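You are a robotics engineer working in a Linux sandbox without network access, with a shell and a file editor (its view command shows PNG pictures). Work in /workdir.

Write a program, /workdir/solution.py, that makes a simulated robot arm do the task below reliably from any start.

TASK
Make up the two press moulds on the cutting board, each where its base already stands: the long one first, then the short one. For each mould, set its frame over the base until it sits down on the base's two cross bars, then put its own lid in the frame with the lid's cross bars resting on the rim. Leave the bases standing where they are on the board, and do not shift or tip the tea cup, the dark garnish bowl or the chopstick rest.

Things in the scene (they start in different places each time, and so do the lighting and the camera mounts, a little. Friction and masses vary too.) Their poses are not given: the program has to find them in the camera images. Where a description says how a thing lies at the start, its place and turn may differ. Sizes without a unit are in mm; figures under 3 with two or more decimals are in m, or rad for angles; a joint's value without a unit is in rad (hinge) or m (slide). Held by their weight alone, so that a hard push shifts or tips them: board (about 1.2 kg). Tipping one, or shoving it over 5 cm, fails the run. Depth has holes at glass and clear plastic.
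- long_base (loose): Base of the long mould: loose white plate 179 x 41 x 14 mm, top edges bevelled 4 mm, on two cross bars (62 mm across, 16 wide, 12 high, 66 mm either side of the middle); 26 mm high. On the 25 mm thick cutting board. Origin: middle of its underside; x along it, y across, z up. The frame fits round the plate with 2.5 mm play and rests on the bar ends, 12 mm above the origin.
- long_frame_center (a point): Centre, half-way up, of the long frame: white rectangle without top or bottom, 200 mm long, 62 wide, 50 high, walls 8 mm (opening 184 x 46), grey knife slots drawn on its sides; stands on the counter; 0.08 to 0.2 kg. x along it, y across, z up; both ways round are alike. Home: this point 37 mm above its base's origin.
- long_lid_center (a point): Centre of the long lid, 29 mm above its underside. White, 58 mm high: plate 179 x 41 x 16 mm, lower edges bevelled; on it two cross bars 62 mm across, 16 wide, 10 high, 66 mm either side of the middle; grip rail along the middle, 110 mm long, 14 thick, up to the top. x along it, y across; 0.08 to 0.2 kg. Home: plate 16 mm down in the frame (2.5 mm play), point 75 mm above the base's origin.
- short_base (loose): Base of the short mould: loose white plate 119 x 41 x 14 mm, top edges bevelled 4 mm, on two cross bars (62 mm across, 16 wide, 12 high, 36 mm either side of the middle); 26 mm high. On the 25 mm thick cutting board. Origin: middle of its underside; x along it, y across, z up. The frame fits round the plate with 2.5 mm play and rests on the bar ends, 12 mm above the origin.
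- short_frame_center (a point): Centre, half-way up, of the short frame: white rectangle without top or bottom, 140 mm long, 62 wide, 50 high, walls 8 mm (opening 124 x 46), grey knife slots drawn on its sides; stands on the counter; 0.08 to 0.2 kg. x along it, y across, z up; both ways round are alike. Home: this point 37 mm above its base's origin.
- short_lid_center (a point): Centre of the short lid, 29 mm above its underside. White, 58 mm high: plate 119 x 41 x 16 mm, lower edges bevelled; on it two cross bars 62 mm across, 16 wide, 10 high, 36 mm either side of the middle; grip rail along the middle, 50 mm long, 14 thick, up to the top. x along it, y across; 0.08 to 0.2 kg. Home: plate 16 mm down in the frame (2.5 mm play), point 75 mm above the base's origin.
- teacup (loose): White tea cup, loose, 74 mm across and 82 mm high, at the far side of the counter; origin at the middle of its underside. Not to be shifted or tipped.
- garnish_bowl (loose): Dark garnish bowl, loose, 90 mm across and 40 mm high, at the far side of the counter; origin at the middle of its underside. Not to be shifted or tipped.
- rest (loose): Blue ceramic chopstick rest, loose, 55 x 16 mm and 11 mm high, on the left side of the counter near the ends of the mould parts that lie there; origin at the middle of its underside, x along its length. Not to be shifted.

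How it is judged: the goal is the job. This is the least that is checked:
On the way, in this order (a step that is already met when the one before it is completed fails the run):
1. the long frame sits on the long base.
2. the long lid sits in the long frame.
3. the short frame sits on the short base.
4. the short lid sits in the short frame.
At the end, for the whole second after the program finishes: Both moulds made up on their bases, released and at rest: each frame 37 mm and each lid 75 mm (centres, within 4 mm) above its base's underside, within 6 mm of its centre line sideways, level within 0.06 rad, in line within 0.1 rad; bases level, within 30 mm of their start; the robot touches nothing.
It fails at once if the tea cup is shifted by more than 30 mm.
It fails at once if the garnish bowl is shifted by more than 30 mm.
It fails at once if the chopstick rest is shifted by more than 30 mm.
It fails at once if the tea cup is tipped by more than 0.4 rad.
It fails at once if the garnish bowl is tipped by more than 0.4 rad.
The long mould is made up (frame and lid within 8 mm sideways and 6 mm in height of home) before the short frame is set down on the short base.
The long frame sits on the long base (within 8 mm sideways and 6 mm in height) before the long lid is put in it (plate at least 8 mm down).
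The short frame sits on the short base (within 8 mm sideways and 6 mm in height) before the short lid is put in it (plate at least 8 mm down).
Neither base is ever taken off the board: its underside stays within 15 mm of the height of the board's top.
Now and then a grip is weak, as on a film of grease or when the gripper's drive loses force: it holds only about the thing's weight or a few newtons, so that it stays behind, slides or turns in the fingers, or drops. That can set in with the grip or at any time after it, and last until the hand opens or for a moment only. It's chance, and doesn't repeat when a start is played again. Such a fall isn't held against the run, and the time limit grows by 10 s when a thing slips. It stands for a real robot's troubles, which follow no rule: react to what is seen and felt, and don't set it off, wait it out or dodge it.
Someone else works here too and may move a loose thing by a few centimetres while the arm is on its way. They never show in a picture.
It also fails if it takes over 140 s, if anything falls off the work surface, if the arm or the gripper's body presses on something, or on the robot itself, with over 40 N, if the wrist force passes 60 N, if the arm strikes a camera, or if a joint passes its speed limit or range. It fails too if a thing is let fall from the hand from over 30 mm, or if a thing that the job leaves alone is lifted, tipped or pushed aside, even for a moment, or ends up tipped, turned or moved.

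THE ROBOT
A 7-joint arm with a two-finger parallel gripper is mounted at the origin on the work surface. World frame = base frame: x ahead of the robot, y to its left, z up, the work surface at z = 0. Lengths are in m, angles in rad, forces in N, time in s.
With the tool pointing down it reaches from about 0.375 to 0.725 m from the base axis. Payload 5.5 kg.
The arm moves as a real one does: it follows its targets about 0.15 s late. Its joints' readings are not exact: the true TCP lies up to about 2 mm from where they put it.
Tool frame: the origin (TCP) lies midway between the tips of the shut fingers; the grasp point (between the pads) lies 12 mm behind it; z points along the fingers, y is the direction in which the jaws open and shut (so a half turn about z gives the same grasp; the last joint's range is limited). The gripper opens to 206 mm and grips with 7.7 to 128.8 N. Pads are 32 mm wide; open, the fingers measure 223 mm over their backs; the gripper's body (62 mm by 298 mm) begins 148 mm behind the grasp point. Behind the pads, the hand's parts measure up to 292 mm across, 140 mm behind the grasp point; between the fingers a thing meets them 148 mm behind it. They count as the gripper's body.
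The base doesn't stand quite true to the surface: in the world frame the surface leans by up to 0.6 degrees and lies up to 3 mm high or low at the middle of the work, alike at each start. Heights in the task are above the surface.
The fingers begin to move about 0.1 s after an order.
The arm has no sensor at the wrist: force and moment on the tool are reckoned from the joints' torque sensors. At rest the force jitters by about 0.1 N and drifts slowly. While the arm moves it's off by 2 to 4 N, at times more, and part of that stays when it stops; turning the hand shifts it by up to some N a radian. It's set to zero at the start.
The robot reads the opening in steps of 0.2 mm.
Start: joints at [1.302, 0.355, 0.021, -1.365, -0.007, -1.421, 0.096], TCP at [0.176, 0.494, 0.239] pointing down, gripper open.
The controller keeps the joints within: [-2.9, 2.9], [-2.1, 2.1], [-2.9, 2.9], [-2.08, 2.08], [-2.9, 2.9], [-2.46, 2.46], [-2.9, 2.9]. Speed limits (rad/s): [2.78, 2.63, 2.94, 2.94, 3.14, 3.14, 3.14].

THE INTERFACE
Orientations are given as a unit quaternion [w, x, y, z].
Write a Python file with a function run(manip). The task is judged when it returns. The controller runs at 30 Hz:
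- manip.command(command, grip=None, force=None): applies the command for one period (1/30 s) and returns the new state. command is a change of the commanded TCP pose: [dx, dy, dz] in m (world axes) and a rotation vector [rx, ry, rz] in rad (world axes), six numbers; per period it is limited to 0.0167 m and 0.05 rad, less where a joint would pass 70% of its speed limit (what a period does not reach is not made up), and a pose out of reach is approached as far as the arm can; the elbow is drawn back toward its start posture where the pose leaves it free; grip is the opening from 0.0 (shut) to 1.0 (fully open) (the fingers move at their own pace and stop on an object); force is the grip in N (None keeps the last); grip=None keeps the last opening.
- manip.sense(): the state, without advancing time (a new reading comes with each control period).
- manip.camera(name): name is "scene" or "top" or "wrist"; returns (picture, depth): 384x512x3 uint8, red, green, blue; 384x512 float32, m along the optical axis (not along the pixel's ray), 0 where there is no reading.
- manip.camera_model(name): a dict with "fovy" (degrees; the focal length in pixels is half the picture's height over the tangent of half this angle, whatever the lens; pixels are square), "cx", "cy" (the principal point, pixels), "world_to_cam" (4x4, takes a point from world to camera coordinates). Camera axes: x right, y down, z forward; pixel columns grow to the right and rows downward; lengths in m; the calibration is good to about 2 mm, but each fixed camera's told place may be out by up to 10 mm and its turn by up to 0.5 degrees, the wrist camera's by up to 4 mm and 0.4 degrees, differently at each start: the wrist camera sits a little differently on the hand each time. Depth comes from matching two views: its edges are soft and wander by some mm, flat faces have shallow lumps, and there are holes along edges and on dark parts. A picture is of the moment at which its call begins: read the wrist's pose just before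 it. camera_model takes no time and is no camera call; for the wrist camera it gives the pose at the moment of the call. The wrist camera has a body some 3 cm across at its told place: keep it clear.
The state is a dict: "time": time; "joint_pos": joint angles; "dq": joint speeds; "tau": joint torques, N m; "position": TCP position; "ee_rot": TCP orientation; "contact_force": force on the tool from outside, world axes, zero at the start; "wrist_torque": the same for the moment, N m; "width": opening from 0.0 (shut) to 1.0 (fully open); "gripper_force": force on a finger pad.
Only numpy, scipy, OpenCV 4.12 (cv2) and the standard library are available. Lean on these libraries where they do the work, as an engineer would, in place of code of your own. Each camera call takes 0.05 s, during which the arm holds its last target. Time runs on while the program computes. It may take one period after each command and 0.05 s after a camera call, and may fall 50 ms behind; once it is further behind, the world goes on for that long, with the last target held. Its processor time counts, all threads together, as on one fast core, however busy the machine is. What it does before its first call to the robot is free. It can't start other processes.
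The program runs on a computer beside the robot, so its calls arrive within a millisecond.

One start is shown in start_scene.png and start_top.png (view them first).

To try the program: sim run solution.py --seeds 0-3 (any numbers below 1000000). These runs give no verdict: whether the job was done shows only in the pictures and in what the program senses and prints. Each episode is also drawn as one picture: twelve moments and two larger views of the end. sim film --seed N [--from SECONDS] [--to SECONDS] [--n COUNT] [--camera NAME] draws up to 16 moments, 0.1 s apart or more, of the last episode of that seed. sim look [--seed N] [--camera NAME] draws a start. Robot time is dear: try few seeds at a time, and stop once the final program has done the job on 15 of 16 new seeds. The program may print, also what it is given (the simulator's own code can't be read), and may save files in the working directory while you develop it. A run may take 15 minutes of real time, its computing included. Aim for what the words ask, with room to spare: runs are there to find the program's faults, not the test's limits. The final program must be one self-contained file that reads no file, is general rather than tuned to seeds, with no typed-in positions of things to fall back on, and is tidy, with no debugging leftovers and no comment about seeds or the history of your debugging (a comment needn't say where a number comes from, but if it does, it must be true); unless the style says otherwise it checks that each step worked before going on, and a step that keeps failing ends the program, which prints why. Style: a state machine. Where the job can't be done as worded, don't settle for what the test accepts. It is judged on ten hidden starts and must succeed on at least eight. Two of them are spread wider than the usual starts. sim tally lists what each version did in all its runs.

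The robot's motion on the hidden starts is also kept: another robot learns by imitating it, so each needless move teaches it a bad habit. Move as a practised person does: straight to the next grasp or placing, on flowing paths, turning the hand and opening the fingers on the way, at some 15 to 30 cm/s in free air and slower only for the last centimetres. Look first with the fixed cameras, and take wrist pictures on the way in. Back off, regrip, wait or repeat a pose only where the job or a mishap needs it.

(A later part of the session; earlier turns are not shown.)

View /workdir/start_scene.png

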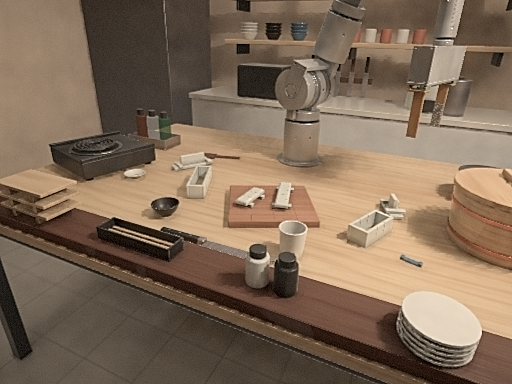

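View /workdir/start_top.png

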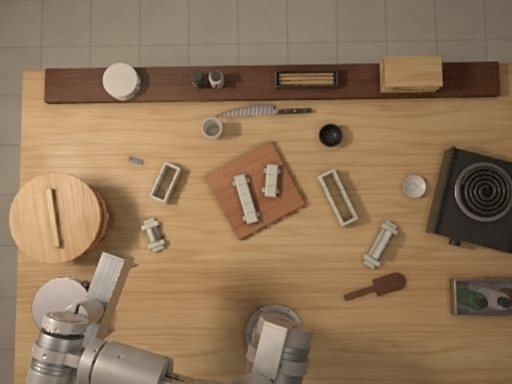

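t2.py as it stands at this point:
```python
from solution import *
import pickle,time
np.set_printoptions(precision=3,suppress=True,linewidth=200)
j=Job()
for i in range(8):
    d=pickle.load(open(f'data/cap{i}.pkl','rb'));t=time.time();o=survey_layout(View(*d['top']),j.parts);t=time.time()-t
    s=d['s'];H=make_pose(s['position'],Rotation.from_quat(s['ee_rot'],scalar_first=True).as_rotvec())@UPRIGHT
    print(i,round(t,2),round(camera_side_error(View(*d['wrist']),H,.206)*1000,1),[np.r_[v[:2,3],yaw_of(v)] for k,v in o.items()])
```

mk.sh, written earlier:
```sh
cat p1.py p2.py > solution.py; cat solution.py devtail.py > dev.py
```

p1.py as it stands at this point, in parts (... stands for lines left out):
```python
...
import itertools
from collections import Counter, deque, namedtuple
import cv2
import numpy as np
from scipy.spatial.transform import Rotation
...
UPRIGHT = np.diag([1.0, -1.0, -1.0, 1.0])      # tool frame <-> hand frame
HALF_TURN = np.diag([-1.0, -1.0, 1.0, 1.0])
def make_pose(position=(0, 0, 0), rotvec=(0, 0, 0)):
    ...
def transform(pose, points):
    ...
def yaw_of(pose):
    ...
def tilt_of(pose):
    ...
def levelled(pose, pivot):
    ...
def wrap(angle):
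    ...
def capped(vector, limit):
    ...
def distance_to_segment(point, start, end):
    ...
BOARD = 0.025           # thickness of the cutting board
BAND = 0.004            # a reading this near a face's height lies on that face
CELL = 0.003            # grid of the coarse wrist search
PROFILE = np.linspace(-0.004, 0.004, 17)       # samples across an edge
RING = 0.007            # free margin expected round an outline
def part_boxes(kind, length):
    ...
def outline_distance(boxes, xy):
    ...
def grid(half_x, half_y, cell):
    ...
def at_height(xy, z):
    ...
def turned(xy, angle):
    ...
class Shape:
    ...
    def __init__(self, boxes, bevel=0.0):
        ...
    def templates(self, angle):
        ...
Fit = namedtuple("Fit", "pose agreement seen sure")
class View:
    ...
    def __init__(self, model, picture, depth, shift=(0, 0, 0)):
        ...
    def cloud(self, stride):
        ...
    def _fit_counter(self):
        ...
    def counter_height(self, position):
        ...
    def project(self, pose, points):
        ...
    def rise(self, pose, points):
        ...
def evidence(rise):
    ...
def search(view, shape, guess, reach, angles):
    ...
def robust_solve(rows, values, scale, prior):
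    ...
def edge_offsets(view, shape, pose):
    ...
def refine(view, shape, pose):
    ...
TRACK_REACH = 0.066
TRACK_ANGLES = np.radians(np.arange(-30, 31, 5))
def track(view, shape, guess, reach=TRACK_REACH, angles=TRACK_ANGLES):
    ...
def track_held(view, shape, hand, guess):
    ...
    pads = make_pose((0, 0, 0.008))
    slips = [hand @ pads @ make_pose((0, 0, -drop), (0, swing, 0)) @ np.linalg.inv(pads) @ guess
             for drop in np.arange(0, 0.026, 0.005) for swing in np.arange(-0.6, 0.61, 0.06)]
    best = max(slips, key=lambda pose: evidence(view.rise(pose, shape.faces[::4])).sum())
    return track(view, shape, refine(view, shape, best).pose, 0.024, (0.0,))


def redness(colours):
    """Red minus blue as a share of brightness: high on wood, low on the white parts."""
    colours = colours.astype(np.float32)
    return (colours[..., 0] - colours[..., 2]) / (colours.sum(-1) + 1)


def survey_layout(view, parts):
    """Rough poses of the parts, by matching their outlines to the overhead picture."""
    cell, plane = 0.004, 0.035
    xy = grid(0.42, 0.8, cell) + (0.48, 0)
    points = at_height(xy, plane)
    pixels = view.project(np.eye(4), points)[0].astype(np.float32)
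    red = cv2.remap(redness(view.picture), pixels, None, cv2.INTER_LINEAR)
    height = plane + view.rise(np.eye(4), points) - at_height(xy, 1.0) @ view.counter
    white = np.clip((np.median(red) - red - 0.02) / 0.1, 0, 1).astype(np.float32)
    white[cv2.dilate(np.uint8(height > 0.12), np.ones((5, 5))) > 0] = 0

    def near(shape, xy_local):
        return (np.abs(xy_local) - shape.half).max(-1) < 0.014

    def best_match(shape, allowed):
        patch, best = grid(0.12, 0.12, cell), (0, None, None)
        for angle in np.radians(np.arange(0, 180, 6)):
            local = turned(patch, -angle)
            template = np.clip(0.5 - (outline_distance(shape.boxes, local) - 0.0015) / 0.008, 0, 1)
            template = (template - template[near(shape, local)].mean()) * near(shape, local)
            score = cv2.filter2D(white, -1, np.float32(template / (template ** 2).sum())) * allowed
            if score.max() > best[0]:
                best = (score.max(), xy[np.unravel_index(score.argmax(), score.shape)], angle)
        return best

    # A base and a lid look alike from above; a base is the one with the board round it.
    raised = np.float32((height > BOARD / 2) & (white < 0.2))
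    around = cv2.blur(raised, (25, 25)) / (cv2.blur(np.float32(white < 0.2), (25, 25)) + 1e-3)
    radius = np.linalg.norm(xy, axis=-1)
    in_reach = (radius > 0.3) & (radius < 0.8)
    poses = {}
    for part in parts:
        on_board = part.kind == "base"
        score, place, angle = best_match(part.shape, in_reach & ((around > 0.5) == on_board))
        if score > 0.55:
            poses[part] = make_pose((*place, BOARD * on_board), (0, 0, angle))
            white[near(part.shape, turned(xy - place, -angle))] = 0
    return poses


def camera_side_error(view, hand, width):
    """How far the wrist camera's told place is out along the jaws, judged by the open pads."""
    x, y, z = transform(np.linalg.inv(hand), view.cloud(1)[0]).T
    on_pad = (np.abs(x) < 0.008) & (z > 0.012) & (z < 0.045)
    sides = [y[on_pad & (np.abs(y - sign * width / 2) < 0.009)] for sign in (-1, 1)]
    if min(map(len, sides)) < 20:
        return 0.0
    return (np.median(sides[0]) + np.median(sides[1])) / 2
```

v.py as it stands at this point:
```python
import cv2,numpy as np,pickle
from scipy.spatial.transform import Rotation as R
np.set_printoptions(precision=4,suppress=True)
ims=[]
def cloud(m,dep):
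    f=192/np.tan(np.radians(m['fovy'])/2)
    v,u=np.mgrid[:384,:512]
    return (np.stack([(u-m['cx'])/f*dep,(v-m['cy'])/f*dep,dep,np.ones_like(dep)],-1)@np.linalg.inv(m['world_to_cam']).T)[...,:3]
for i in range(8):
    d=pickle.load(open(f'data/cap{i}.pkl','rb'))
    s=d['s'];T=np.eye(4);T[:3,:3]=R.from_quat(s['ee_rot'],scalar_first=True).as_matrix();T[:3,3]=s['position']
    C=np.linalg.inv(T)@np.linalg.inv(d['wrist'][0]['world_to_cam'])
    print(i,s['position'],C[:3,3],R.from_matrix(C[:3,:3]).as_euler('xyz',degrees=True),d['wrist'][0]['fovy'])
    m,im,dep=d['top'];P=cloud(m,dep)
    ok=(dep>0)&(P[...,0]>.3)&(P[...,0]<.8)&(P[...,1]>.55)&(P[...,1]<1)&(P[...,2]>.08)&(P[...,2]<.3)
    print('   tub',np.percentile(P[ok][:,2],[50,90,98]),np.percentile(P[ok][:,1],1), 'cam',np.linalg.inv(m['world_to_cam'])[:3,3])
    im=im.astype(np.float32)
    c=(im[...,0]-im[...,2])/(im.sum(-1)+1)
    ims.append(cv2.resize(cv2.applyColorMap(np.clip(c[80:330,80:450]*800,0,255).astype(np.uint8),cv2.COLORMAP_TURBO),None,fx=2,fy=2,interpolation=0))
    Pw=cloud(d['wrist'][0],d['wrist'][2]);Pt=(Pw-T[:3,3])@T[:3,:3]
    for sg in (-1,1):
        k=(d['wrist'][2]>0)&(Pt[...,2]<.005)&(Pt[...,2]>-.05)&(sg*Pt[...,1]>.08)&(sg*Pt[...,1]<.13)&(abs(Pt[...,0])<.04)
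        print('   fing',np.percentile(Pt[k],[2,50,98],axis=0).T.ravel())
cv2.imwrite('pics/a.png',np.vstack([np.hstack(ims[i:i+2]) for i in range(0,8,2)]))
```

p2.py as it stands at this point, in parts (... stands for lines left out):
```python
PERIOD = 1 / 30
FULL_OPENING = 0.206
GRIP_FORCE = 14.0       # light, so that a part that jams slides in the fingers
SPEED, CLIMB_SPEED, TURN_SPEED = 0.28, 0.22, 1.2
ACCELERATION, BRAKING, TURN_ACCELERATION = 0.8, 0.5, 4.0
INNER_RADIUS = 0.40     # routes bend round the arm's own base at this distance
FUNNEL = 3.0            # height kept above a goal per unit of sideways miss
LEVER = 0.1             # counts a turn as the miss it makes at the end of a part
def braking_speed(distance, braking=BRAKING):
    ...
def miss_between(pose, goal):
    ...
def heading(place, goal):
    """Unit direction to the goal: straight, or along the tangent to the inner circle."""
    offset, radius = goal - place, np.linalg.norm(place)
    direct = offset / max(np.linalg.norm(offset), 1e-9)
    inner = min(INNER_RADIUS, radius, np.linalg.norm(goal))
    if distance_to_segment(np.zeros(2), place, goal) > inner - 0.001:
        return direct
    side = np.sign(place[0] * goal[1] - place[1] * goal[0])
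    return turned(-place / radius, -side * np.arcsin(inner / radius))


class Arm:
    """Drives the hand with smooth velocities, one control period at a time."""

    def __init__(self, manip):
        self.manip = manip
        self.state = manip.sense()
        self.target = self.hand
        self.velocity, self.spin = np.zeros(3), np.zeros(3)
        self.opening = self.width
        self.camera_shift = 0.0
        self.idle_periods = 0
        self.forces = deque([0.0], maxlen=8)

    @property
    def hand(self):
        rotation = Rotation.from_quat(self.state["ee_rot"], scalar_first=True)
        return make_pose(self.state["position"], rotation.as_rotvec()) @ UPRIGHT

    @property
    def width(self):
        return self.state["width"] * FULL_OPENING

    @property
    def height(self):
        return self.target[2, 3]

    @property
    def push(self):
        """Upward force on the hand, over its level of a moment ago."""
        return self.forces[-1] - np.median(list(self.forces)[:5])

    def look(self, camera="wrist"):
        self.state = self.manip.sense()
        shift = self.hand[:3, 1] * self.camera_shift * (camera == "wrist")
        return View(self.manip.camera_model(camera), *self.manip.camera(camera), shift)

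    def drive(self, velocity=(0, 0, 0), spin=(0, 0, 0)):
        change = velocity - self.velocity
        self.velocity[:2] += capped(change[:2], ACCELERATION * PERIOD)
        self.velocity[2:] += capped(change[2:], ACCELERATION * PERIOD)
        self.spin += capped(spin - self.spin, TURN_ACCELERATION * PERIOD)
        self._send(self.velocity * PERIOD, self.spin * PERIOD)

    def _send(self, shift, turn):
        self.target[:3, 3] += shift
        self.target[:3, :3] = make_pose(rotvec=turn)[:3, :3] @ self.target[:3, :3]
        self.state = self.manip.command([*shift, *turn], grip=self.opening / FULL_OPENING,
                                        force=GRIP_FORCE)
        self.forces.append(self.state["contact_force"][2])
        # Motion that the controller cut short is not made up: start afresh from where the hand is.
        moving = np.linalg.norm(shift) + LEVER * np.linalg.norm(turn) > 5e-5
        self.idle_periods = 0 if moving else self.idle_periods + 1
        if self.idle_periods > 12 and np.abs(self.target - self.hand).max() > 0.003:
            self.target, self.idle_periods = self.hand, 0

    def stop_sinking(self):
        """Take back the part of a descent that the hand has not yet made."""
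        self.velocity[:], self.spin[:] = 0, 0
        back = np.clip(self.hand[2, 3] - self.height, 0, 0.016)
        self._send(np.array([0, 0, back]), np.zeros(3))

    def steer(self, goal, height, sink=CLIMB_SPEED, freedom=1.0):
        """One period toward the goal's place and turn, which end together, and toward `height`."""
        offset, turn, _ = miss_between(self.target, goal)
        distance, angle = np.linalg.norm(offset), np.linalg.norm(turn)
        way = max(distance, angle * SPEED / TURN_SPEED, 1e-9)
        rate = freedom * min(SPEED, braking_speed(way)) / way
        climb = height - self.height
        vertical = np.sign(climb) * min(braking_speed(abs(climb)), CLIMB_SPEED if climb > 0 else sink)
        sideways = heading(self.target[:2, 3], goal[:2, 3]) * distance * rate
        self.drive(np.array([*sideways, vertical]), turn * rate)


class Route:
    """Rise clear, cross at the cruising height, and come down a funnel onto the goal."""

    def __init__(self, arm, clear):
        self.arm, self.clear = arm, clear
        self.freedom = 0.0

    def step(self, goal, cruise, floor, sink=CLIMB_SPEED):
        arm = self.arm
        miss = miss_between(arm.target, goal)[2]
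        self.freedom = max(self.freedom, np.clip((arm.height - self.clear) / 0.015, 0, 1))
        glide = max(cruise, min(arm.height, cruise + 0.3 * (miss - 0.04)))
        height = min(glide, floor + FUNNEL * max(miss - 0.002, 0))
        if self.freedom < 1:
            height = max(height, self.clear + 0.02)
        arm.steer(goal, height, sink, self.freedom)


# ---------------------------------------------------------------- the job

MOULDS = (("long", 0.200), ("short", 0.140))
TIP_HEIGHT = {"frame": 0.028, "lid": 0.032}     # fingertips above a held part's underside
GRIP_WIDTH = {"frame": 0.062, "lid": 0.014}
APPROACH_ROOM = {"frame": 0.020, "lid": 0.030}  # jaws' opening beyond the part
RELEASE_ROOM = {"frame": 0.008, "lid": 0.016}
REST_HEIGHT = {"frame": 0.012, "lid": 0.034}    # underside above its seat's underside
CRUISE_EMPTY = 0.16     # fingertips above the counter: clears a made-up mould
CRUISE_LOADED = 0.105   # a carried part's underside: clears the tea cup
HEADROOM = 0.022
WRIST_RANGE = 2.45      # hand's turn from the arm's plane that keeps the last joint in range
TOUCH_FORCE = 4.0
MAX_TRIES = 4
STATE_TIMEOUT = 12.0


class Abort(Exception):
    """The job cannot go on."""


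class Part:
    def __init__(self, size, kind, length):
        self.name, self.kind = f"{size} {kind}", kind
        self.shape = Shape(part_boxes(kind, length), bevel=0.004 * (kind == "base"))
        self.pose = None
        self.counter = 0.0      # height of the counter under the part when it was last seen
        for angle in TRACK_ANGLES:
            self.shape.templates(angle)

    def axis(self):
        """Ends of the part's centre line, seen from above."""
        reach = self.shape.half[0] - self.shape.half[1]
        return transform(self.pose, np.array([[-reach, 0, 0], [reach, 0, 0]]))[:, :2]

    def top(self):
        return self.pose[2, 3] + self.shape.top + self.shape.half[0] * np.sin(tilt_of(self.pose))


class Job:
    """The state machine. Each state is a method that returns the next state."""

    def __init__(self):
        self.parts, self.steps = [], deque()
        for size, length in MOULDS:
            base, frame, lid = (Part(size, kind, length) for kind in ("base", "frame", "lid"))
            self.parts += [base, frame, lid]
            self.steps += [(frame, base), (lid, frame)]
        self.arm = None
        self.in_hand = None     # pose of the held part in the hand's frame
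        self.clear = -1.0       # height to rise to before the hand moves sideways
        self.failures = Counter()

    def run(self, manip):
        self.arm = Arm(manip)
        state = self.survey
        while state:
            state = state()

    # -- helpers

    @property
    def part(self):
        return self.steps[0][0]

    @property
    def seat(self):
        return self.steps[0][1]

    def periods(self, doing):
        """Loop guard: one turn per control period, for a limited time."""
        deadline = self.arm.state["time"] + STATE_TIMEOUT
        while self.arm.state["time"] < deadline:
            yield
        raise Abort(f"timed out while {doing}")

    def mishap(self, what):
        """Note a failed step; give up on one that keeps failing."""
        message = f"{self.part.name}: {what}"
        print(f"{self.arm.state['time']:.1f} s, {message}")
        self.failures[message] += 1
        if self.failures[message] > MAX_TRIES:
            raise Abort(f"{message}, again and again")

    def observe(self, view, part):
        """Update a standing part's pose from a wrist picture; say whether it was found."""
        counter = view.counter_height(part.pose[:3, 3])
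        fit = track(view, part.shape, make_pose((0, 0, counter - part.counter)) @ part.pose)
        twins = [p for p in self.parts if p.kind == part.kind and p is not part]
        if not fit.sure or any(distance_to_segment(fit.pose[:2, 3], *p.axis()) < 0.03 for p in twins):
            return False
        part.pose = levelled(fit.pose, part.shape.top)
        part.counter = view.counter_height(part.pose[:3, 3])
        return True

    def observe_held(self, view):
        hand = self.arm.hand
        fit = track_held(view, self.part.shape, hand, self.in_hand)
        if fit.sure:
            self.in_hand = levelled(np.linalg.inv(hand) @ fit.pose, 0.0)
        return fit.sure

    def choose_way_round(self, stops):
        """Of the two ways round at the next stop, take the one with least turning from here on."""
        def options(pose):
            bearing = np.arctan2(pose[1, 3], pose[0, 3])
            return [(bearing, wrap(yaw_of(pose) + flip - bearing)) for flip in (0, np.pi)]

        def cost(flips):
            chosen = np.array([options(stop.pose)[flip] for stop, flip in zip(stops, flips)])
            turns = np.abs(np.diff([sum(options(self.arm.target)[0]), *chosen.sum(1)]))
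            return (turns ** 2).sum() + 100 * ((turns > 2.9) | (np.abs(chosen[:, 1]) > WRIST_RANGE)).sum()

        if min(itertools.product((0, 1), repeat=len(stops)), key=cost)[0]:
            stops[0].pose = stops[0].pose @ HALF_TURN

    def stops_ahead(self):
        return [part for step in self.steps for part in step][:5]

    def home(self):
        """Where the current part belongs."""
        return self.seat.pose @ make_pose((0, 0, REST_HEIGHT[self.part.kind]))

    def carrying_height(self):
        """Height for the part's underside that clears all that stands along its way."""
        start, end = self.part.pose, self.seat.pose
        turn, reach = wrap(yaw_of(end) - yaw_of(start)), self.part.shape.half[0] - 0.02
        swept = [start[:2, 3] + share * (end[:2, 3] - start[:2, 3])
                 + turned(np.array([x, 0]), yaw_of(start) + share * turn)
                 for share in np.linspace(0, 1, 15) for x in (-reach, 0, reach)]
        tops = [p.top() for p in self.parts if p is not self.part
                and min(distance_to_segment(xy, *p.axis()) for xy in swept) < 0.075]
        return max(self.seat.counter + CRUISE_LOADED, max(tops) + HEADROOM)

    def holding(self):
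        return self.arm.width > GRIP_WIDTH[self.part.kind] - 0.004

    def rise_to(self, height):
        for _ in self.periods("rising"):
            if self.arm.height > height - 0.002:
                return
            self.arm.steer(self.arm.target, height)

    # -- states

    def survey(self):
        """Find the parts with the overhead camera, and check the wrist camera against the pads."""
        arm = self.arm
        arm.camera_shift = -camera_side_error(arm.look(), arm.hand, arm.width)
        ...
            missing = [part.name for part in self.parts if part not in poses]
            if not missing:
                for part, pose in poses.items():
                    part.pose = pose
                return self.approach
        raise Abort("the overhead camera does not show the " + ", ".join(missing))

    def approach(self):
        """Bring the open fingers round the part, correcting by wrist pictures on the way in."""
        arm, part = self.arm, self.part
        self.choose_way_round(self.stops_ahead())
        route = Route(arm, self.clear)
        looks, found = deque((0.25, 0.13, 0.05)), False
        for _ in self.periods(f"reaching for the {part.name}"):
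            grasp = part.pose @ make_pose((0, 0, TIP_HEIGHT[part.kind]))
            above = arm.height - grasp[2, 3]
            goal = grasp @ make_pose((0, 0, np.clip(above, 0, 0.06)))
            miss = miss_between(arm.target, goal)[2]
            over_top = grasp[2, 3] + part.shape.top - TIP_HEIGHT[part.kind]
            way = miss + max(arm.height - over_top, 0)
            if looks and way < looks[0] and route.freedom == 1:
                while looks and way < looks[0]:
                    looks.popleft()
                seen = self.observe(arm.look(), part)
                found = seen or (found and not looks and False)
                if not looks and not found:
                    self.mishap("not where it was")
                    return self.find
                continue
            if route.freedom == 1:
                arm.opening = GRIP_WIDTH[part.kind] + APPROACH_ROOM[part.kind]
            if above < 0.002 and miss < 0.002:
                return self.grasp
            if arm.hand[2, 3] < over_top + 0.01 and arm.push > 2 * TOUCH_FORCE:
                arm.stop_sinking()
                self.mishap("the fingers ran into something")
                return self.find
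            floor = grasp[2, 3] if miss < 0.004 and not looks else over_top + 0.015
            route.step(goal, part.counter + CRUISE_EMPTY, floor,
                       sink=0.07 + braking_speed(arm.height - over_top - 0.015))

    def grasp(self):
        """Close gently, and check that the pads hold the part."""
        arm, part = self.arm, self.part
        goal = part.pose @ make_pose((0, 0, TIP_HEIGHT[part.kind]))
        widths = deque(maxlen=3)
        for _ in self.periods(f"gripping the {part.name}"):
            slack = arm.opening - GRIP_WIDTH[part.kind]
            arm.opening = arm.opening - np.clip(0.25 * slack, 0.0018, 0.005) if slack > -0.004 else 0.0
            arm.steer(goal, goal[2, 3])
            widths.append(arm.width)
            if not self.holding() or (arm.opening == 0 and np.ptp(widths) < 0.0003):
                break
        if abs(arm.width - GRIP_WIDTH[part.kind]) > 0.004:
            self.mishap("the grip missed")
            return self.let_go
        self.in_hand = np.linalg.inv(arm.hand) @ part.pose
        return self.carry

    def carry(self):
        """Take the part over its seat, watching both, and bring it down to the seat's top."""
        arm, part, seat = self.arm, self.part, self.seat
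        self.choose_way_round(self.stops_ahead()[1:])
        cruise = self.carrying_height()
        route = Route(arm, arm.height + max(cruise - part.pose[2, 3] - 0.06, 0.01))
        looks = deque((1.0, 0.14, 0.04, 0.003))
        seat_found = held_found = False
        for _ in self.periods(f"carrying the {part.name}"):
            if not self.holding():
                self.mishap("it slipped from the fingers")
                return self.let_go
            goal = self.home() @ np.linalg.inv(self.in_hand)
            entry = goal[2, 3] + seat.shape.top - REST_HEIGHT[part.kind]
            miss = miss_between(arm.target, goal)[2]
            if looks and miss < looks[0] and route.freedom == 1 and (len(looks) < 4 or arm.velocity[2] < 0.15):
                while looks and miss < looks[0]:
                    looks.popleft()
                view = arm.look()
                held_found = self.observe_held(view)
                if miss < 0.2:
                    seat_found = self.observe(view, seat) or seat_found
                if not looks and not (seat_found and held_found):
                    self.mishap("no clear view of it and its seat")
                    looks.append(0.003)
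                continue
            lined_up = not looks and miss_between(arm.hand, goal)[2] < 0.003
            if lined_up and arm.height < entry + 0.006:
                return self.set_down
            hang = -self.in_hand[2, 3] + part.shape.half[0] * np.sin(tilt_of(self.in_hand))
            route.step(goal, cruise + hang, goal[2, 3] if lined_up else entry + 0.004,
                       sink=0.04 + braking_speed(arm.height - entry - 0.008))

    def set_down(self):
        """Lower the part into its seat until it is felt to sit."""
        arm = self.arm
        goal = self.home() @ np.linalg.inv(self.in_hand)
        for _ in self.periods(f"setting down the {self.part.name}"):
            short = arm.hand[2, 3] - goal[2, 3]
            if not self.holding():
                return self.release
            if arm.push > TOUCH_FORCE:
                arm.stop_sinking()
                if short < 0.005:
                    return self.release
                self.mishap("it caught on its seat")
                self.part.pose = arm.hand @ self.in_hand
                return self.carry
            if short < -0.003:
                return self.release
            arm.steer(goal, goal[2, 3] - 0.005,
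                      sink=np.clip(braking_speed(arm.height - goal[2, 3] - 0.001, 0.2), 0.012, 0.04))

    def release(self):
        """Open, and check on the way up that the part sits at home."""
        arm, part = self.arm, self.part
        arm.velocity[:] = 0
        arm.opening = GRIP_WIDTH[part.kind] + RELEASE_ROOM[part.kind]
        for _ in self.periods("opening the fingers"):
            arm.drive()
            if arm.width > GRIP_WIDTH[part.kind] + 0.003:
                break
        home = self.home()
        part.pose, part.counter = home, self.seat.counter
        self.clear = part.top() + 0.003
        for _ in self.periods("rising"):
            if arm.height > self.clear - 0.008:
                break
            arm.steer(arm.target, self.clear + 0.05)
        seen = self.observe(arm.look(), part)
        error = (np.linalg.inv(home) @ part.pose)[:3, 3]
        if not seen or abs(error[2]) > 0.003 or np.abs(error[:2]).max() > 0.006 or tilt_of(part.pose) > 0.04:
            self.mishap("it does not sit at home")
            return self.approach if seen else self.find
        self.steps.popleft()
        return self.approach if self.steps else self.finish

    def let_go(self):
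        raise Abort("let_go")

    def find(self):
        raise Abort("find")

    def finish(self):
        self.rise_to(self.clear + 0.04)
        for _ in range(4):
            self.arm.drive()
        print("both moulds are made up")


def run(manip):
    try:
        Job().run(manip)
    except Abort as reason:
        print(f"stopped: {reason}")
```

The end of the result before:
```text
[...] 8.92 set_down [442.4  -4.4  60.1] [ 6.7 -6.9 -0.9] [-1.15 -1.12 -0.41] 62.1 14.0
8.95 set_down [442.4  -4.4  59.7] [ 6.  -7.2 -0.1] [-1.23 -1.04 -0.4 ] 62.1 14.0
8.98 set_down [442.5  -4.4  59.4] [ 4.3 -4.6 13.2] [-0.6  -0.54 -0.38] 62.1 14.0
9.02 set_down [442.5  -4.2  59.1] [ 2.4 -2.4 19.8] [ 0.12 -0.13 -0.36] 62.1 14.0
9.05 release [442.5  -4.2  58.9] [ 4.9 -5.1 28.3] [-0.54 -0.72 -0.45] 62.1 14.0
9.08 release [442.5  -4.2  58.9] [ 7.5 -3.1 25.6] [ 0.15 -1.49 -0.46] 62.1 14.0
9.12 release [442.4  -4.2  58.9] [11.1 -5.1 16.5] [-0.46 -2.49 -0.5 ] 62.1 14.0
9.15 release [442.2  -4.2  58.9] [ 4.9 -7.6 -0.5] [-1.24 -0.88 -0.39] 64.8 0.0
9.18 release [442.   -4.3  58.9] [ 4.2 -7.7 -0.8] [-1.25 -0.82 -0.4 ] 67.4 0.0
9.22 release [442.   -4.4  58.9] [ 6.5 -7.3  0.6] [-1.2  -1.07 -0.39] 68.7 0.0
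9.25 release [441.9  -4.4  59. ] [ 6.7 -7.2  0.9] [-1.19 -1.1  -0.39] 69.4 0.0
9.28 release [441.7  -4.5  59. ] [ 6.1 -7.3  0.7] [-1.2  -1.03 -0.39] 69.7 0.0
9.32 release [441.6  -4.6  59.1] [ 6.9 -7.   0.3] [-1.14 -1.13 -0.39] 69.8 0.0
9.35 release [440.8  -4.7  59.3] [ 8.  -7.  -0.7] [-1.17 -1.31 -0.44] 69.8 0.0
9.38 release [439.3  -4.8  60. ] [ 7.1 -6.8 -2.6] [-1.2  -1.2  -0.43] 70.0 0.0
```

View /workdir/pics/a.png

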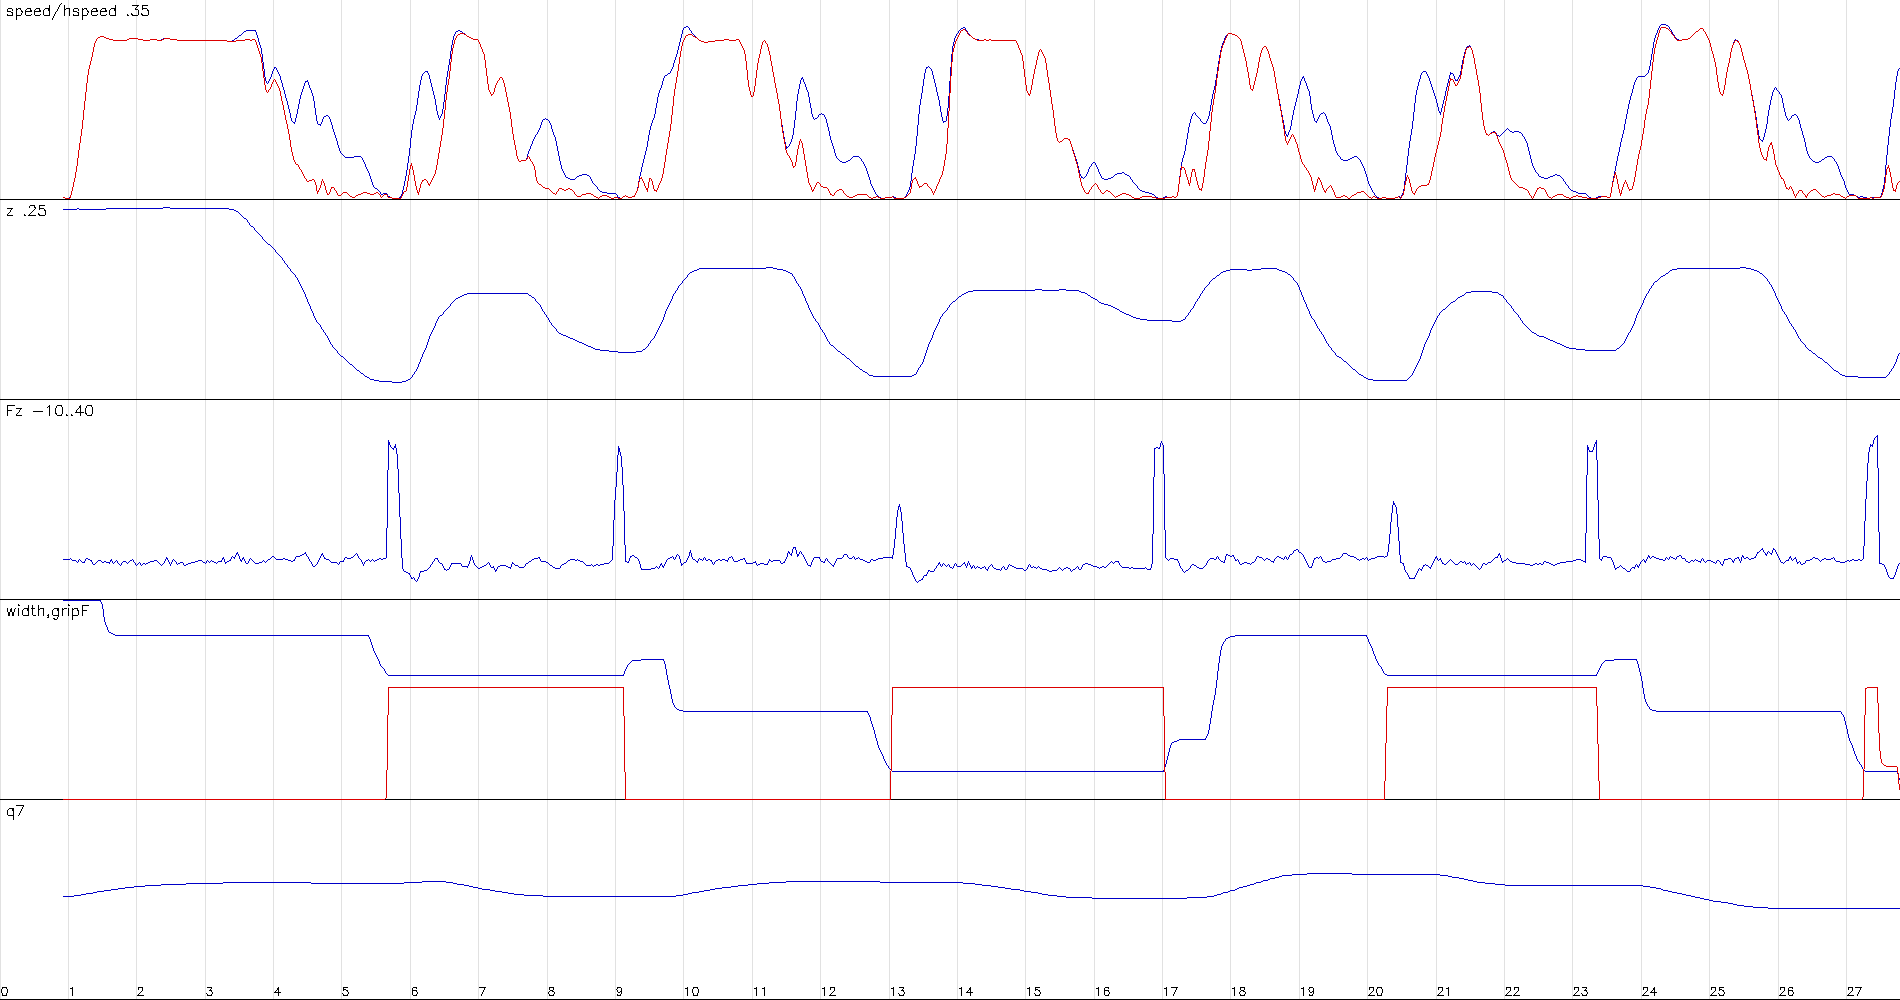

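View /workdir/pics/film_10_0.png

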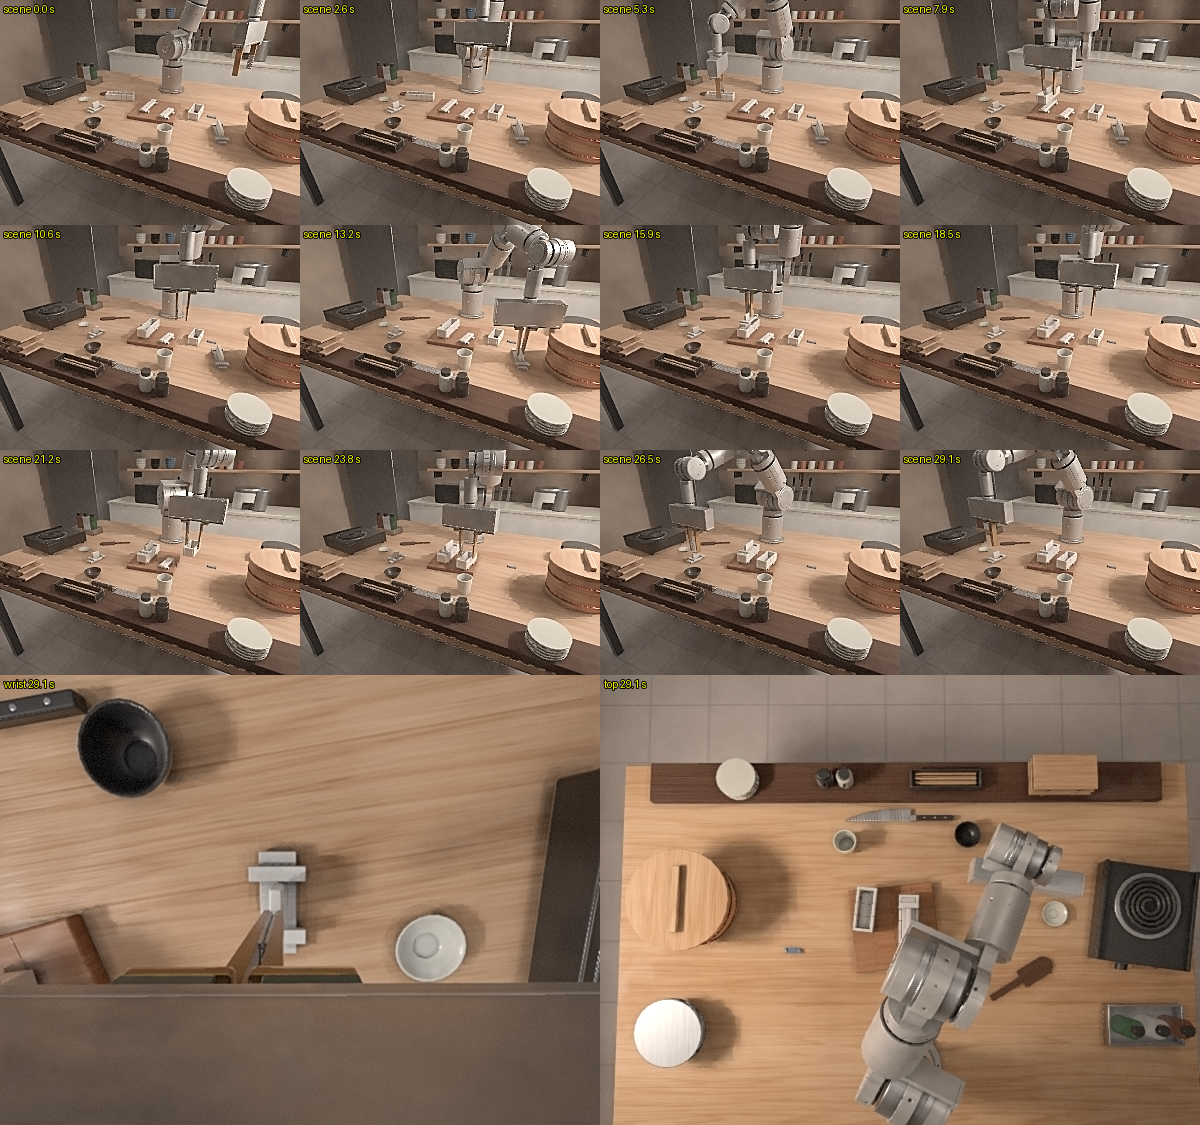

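```bash
cd /workdir; python3 - <<'E'
s=open('p1.py').read()
a=s.index("def survey_layout");b=s.index("def camera_side_error")
s=s[:a]+'''def survey_layout(view, parts):
    """Rough poses of the parts, by matching their outlines to the overhead picture."""
    xy = grid(0.4, 0.76, SURVEY_CELL) + (0.48, 0)
    points = at_height(xy, SURVEY_PLANE)
    pixels = view.project(np.eye(4), points)[0].astype(np.float32)
    red = cv2.remap(redness(view.picture), pixels, None, cv2.INTER_LINEAR)
    height = SURVEY_PLANE + view.rise(np.eye(4), points) - at_height(xy, 1.0) @ view.counter
    white = np.clip((np.median(red) - red - 0.02) / 0.1, 0, 1).astype(np.float32)
    white[cv2.dilate(np.uint8(height > 0.12), np.ones((5, 5))) > 0] = 0

    # A base and a lid look alike from above; a base is the one with the board round it.
    wood = white < 0.2
    raised = cv2.blur(np.float32(wood & (height > BOARD / 2)), (21, 21))
    on_board = raised > 0.5 * cv2.blur(np.float32(wood), (21, 21))
    radius = np.linalg.norm(xy, axis=-1)
    vacant = (radius > 0.3) & (radius < 0.8)
    poses = {}
    for part in parts:
        is_base = part.kind == "base"
        scores = np.array([cv2.filter2D(white, -1, template) for template in part.silhouettes])
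        scores *= vacant & (on_board == is_base)
        turn, i, j = np.unravel_index(scores.argmax(), scores.shape)
        if scores[turn, i, j] > 0.55:
            poses[part] = make_pose((*xy[i, j], BOARD * is_base), (0, 0, SURVEY_ANGLES[turn]))
            local = turned(xy - xy[i, j], -SURVEY_ANGLES[turn])
            vacant &= (np.abs(local) - part.shape.half).max(-1) > 0.025
    return poses


def dominant_planes(points, eye, count):
    """Centres and normals (toward the eye) of the largest flat patches, by RANSAC."""
    random = np.random.default_rng(0)
    for _ in range(count):
        if len(points) < 40:
            return
        first = random.integers(len(points), size=300)
        near = KDTree(points).query(points[first], k=40)[1]
        patches = points[near] - points[near].mean(1, keepdims=True)
        normals = np.linalg.svd(patches, full_matrices=False)[2][:, 2]
        on_plane = np.abs(points @ normals.T - (points[first] * normals).sum(1)) < 0.0015
        inliers = on_plane[:, on_plane.sum(0).argmax()]
        centre = points[inliers].mean(0)
        normal = np.linalg.svd(points[inliers] - centre, full_matrices=False)[2][2]
        yield centre, normal * np.sign(normal @ (eye - centre))
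        points = points[~inliers]


def find_anyhow(view, part, points):
    """Fit a part that may lie any way to the stray white points; None if nothing fits."""
    best, best_score = None, 0
    for centre, normal in dominant_planes(points, view.pose[:3, 3], 4):
        plane = make_pose(centre, Rotation.align_vectors([normal], [(0, 0, 1)])[0].as_rotvec())
        for shape, posture, angles in part.postures:
            for level in shape.levels[shape.levels > 0.01]:
                guess = search(view, shape, plane @ make_pose((0, 0, -level)), TRACK_REACH, angles)
                fit = refine(view, shape, refine(view, shape, guess).pose)
                pose = fit.pose @ posture
                explained = (solid_distance(part.shape.boxes, pose, points) < 0.003).sum()
                if fit.sure and explained * fit.agreement > best_score:
                    best, best_score = pose, explained * fit.agreement
    return best


'''+s[b:]
s=s.replace('''def redness(''','''SURVEY_CELL, SURVEY_PLANE = 0.005, 0.035
SURVEY_ANGLES = np.radians(np.arange(0, 180, 7.5))


def silhouette(shape, angle):
    """A filter that gives 1 on the part's white outline, seen from above, and 0 on a plain area."""
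    xy = turned(grid(0.12, 0.12, SURVEY_CELL), -angle)
    window = (np.abs(xy) - shape.half).max(-1) < 0.014
    template = np.clip(0.5 - (outline_distance(shape.boxes, xy) - 0.0015) / 0.008, 0, 1)
    template = (template - template[window].mean()) * window
    return np.float32(template / (template ** 2).sum())


def redness(''')
s=s.replace('''def grid(''','''def solid_distance(boxes, pose, points):
    """Signed distance from world points to the boxes standing at `pose`."""
    local = transform(np.linalg.inv(pose), points)
    return (np.abs(local[:, None] - boxes[:, :3]) - boxes[:, 3:]).max(-1).min(-1)


def grid(''')
s=s.replace("from scipy.spatial.transform","from scipy.spatial import KDTree\nfrom scipy.spatial.transform")
open('p1.py','w').write(s)

s=open('p2.py').read()
a=s.index("class Part:");b=s.index("    def axis(self)")
s=s[:a]+'''class Part:
    def __init__(self, size, kind, length):
        self.name, self.kind = f"{size} {kind}", kind
        boxes = part_boxes(kind, length)
        self.shape = Shape(boxes, bevel=0.004 * (kind == "base"))
        self.silhouettes = [silhouette(self.shape, angle) for angle in SURVEY_ANGLES]
        # The ways it can lie: the shape it then shows, its own frame in that shape, turns to try.
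        on_side = make_pose((0, 0.025, 0.031), (np.pi / 2, 0, 0))
        side_boxes = np.c_[transform(on_side, boxes[:, :3]), boxes[:, [3, 5, 4]]]
        self.postures = [(self.shape, np.eye(4), np.radians(np.arange(-90, 90, 5))),
                         (Shape(side_boxes), on_side, np.radians(np.arange(-180, 180, 5)))]
        for shape, _, angles in self.postures:
            for angle in angles:
                shape.templates(angle)
        self.pose = None
        self.counter = 0.0      # height of the counter under the part when it was last seen

'''+s[b:]
a=s.index("    def approach(self)");b=s.index("def run(manip)")
s=s[:a]+'''    def approach(self):
        """Bring the open fingers round the part, correcting by wrist pictures on the way in."""
        arm, part = self.arm, self.part
        self.choose_way_round(self.stops_ahead())
        route = Route(arm, self.clearing_height())
        next_look = 0.19        # distance still to go at which the next picture is due
        for _ in self.periods(f"reaching for the {part.name}"):
            grasp = part.pose @ make_pose((0, 0, TIP_HEIGHT[part.kind]))
            above = arm.height - grasp[2, 3]
            goal = grasp @ make_pose((0, 0, np.clip(above, 0, 0.06)))
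            miss = miss_between(arm.target, goal)[2]
            over_top = grasp[2, 3] + part.shape.top - TIP_HEIGHT[part.kind]
            way = miss + max(arm.height - over_top, 0)
            if route.freedom == 1:
                arm.opening = GRIP_WIDTH[part.kind] + APPROACH_ROOM[part.kind]
                if way < next_look:
                    seen = self.observe(arm.look(), part)
                    if way > LAST_LOOK:
                        next_look = LAST_LOOK if seen else max(way - 0.05, LAST_LOOK)
                    elif seen:
                        next_look = 0
                    else:
                        self.mishap("it is not where it was")
                        return self.find
                    continue
            if above < 0.002 and miss < 0.002:
                return self.grasp
            if arm.hand[2, 3] < over_top + 0.01 and arm.push > 2 * TOUCH_FORCE:
                arm.stop_sinking()
                self.mishap("the fingers ran into something")
                return self.find
            floor = grasp[2, 3] if miss < 0.004 and not next_look else over_top + 0.012
            route.step(goal, max(part.counter + CRUISE_EMPTY, over_top + 0.03), floor,
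                       sink=0.07 + braking_speed(arm.height - over_top - 0.012, 0.35))

    def grasp(self):
        """Close gently, and check that the pads hold the part."""
        arm, part = self.arm, self.part
        goal = part.pose @ make_pose((0, 0, TIP_HEIGHT[part.kind]))
        widths = deque(maxlen=3)
        for _ in self.periods(f"gripping the {part.name}"):
            slack = arm.opening - GRIP_WIDTH[part.kind]
            arm.opening = arm.opening - np.clip(0.25 * slack, 0.0018, 0.005) if slack > -0.004 else 0.0
            # The lift sets in as the pads meet the part, so that they do not press it down.
            arm.steer(goal, goal[2, 3] + 0.001 * (slack < 0.004))
            widths.append(arm.width)
            if not self.holding() or (arm.opening == 0 and np.ptp(widths) < 0.0003):
                break
        if not self.holding() or arm.width > GRIP_WIDTH[part.kind] + 0.006:
            self.mishap("the grip missed")
            return self.find
        self.in_hand = np.linalg.inv(arm.hand) @ part.pose
        return self.carry

    def carry(self):
        """Take the part over its seat, watching both, and bring it down to the seat's top."""
        arm, part, seat = self.arm, self.part, self.seat
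        self.choose_way_round(self.stops_ahead()[1:])
        cruise = self.carrying_height()
        route = Route(arm, arm.height + max(cruise - part.pose[2, 3] - 0.06, 0.01))
        looks = deque((np.inf, 0.09, 0.003))    # misses at which pictures are due
        seat_seen = False
        for _ in self.periods(f"carrying the {part.name}"):
            if not self.holding():
                self.mishap("it slipped from the fingers")
                if route.freedom > 0:
                    part.pose = arm.hand @ self.in_hand
                return self.find
            goal = self.home() @ np.linalg.inv(self.in_hand)
            entry = goal[2, 3] + seat.shape.top - REST_HEIGHT[part.kind]
            miss = miss_between(arm.target, goal)[2]
            under_way = np.linalg.norm(arm.velocity[:2]) > 0.12 or miss < 0.05
            if looks and miss < looks[0] and route.freedom == 1 and under_way:
                while looks and miss < looks[0]:
                    looks.popleft()
                view = arm.look()
                held_seen = self.observe_held(view)
                if miss < 0.1:
                    if self.observe(view, seat):
                        seat_seen = True
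                    elif miss > 0.03:
                        looks.appendleft(miss - 0.03)
                if not looks and not (seat_seen and held_seen):
                    self.mishap("no clear view of it and its seat")
                    looks.append(0.003)
                continue
            lined_up = not looks and miss_between(arm.hand, goal)[2] < 0.003
            if lined_up and arm.height < entry + 0.006:
                return self.set_down
            hang = -self.in_hand[2, 3] + part.shape.half[0] * np.sin(tilt_of(self.in_hand))
            route.step(goal, cruise + hang, goal[2, 3] if lined_up else entry + 0.004,
                       sink=0.04 + braking_speed(arm.height - entry - 0.006, 0.2))

    def set_down(self):
        """Lower the part into its seat, feeling for a catch."""
        arm = self.arm
        goal = self.home() @ np.linalg.inv(self.in_hand)
        for _ in self.periods(f"setting down the {self.part.name}"):
            short = arm.hand[2, 3] - goal[2, 3]
            if arm.push > TOUCH_FORCE:
                arm.stop_sinking()
                if short < 0.004:
                    return self.release
                self.mishap("it caught on its seat")
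                self.part.pose = arm.hand @ self.in_hand
                return self.carry
            if short < 0.0012 or not self.holding():
                return self.release
            arm.steer(goal, goal[2, 3],
                      sink=np.clip(braking_speed(arm.height - goal[2, 3], 0.15), 0.01, 0.04))

    def release(self):
        """Open, and check on the way up that the part sits at home."""
        arm, part = self.arm, self.part
        arm.opening = GRIP_WIDTH[part.kind] + RELEASE_ROOM[part.kind]
        for _ in self.periods("opening the fingers"):
            arm.drive()
            if arm.width > GRIP_WIDTH[part.kind] + 0.002:
                break
        home = self.home()
        part.pose, part.counter = home, self.seat.counter
        self.rise_to(part.top() + 0.06, part.top() - 0.012)
        seen = self.observe(arm.look(), part)
        error = (np.linalg.inv(home) @ part.pose)[:3, 3]
        if not seen or abs(error[2]) > 0.003 or np.abs(error[:2]).max() > 0.006 or tilt_of(part.pose) > 0.04:
            self.mishap("it does not sit at home")
            return self.find
        self.steps.popleft()
        return self.approach if self.steps else self.finish

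    def find(self):
        """Open the hand and look for the part: first from here, then from above its last place."""
        arm, part = self.arm, self.part
        for _ in self.periods("stopping"):
            arm.opening = max(arm.opening, GRIP_WIDTH[part.kind] + RELEASE_ROOM[part.kind])
            arm.drive()
            if not arm.velocity.any() and arm.width > arm.opening - 0.004:
                break
        if self.observe(arm.look(), part):
            return self.approach
        for across in (0.0, 0.06, -0.06):
            spot = make_pose((*part.pose[:2, 3], 0), (0, 0, yaw_of(arm.target)))
            self.move_to(spot @ make_pose((-0.05, across, part.counter + LOOKOUT)))
            view = arm.look()
            pose = find_anyhow(view, part, self.stray_points(view))
            if pose is not None:
                if part.kind == "frame" and pose[2, 2] < 0:     # a frame has no top or bottom
                    pose = pose @ make_pose((0, 0, part.shape.top), (np.pi, 0, 0))
                part.pose = levelled(pose, part.shape.top)
                part.counter = view.counter_height(pose[:3, 3])
                if tilt_of(part.pose) > 0.6:
                    raise Abort(f"the {part.name} lies on its side")
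                return self.approach
        raise Abort(f"the {part.name} is nowhere to be seen")

    def finish(self):
        top = self.clearing_height()
        self.rise_to(top + 0.04, top + 0.039)
        print("both moulds are made up")


'''+s[b:]
a=s.index("    def rise_to(");b=s.index("    # -- states")
s=s[:a]+'''    def clearing_height(self):
        """Height the fingertips must rise to before the empty hand moves sideways."""
        place = self.arm.target[:2, 3]
        gaps = [distance_to_segment(place, *part.axis()) for part in self.parts]
        return max(part.top() + 0.003 - 0.6 * max(gap - 0.04, 0) for part, gap in zip(self.parts, gaps))

    def stray_points(self, view):
        """White points near the current part's last place that belong to no other part."""
        points, colours = view.cloud(2)
        red = redness(colours)
        height = points[:, 2] - self.part.counter
        keep = (red < np.median(red[np.abs(height) < 0.005]) - 0.07) & (height > 0.008)
        keep &= height < LOOKOUT - 0.01
        points = points[keep & (np.linalg.norm(points[:, :2] - self.part.pose[:2, 3], axis=1) < 0.22)]
        for other in self.parts:
            if other is not self.part:
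                points = points[solid_distance(other.shape.boxes, other.pose, points) > 0.006]
        return points

    def rise_to(self, height, enough):
        """Rise straight toward `height`; return, still moving, once past `enough`."""
        for _ in self.periods("rising"):
            if self.arm.height > enough:
                return
            self.arm.steer(self.arm.target, height)

    def move_to(self, goal):
        """Rise, and take the hand to a pose in free air."""
        radius = np.linalg.norm(goal[:2, 3])
        goal[:2, 3] *= np.clip(radius, *REACH) / radius
        route = Route(self.arm, goal[2, 3] - 0.04)
        for _ in self.periods("moving"):
            if miss_between(self.arm.hand, goal)[2] + abs(self.arm.hand[2, 3] - goal[2, 3]) < 0.01:
                return
            route.step(goal, goal[2, 3], goal[2, 3])

'''+s[b:]
s=s.replace("        self.clear = -1.0       # height to rise to before the hand moves sideways\n","")
s=s.replace("HEADROOM = 0.022\n","HEADROOM = 0.022\nLOOKOUT = 0.19          # fingertips above the counter when looking for a lost part\nLAST_LOOK = 0.04        # distance from a part's top at which the last picture is taken\nREACH = (0.39, 0.70)\n")
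open('p2.py','w').write(s)
E
sh mk.sh; OMP_NUM_THREADS=1 python3 t2.py; sim run dev.py --seeds 1-4
```

```text
0 0.71 -1.1 [array([0.45, 0.  , 0.  ]), array([ 0.36 , -0.27 ,  1.833]), array([0.555, 0.43 , 0.262]), array([0.505, 0.135, 3.011]), array([0.395, 0.285, 0.   ]), array([ 0.575, -0.315,  3.011])]
1 0.69 -1.2 [array([ 0.445, -0.07 ,  0.262]), array([0.52 , 0.345, 1.702]), array([ 0.52 , -0.355,  0.524]), array([0.475, 0.055, 0.785]), array([0.335, 0.29 , 1.702]), array([ 0.355, -0.395,  1.963])]
2 0.67 -0.3 [array([ 0.515, -0.03 ,  2.88 ]), array([0.42 , 0.26 , 1.178]), array([ 0.53 , -0.41 ,  0.262]), array([0.655, 0.025, 1.963]), array([0.57 , 0.4  , 2.618]), array([ 0.395, -0.275,  1.571])]
3 0.73 2.3 [array([ 0.47, -0.03,  0.  ]), array([0.365, 0.38 , 0.393]), array([ 0.625, -0.225,  0.131]), array([0.49 , 0.075, 0.393]), array([ 0.47 , -0.41 ,  0.916]), array([0.665, 0.245, 0.131])]
4 0.74 -0.5 [array([0.595, 0.   , 0.131]), array([ 0.64 , -0.32 ,  1.309]), array([ 0.39 , -0.335,  0.654]), array([0.58 , 0.125, 1.833]), array([0.55 , 0.405, 2.356]), array([0.405, 0.24 , 2.487])]
5 0.57 -1.4 [array([0.575, 0.095, 2.88 ]), array([ 0.33 , -0.25 ,  2.618]), array([0.615, 0.27 , 0.   ]), array([ 0.565, -0.015,  2.749]), array([ 0.66 , -0.225,  1.178]), array([0.405, 0.355, 2.225])]
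6 0.6 -1.6 [array([ 0.585, -0.005,  2.88 ]), array([0.465, 0.275, 0.916]), array([ 0.535, -0.45 ,  3.011]), array([ 0.56, -0.09,  0.  ]), array([0.6  , 0.235, 1.178]), array([ 0.54 , -0.23 ,  0.262])]
7 0.66 0.5 [array([ 0.58 , -0.12 ,  2.618]), array([ 0.375, -0.285,  1.833]), array([0.345, 0.365, 2.225]), array([0.585, 0.01 , 2.749]), array([0.535, 0.45 , 1.047]), array([ 0.495, -0.4  ,  1.571])]
seed 1: ran (33.1 s, 0.33 s of it while the program computed)
  peaks (forces smoothed over 0.04 s; joint_speed as a share of its limit): {'wrist_N': 29.19, 'joint_speed': 0.38}
  printed:
    13.2 s, long lid: it does not sit at home
    13.8 s, long lid: it is not where it was
    both moulds are made up
    log 3
seed 2: ran (36.15 s, 2.08 s of it while the program computed)
  peaks (forces smoothed over 0.04 s; joint_speed as a share of its limit): {'wrist_N': 29.73, 'joint_speed': 0.27}; upsets: ['long_frame was moved 19 mm at 1.9 s']
  printed:
    11.3 s, long lid: it slipped from the fingers
    both moulds are made up
    log 4
seed 3: ran (31.12 s, 0.36 s of it while the program computed)
  peaks (forces smoothed over 0.04 s; joint_speed as a share of its limit): {'wrist_N': 30.11, 'joint_speed': 0.47}; upsets: ['long_frame was moved 25 mm at 3.4 s']
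  printed:
    both moulds are made up
    log 2
seed 4: ran (31.17 s, 0.43 s of it while the program computed)
  peaks (forces smoothed over 0.04 s; joint_speed as a share of its limit): {'wrist_N': 31.46, 'joint_speed': 0.26}
  printed:
    both moulds are made up
    log 1
seed 1 drawn, picture: /workdir/pics/film_14_1.png
seed 2 drawn, picture: /workdir/pics/film_14_2.png
seed 3 drawn, picture: /workdir/pics/film_14_3.png
seed 4 drawn, picture: /workdir/pics/film_14_4.png
4 run
```

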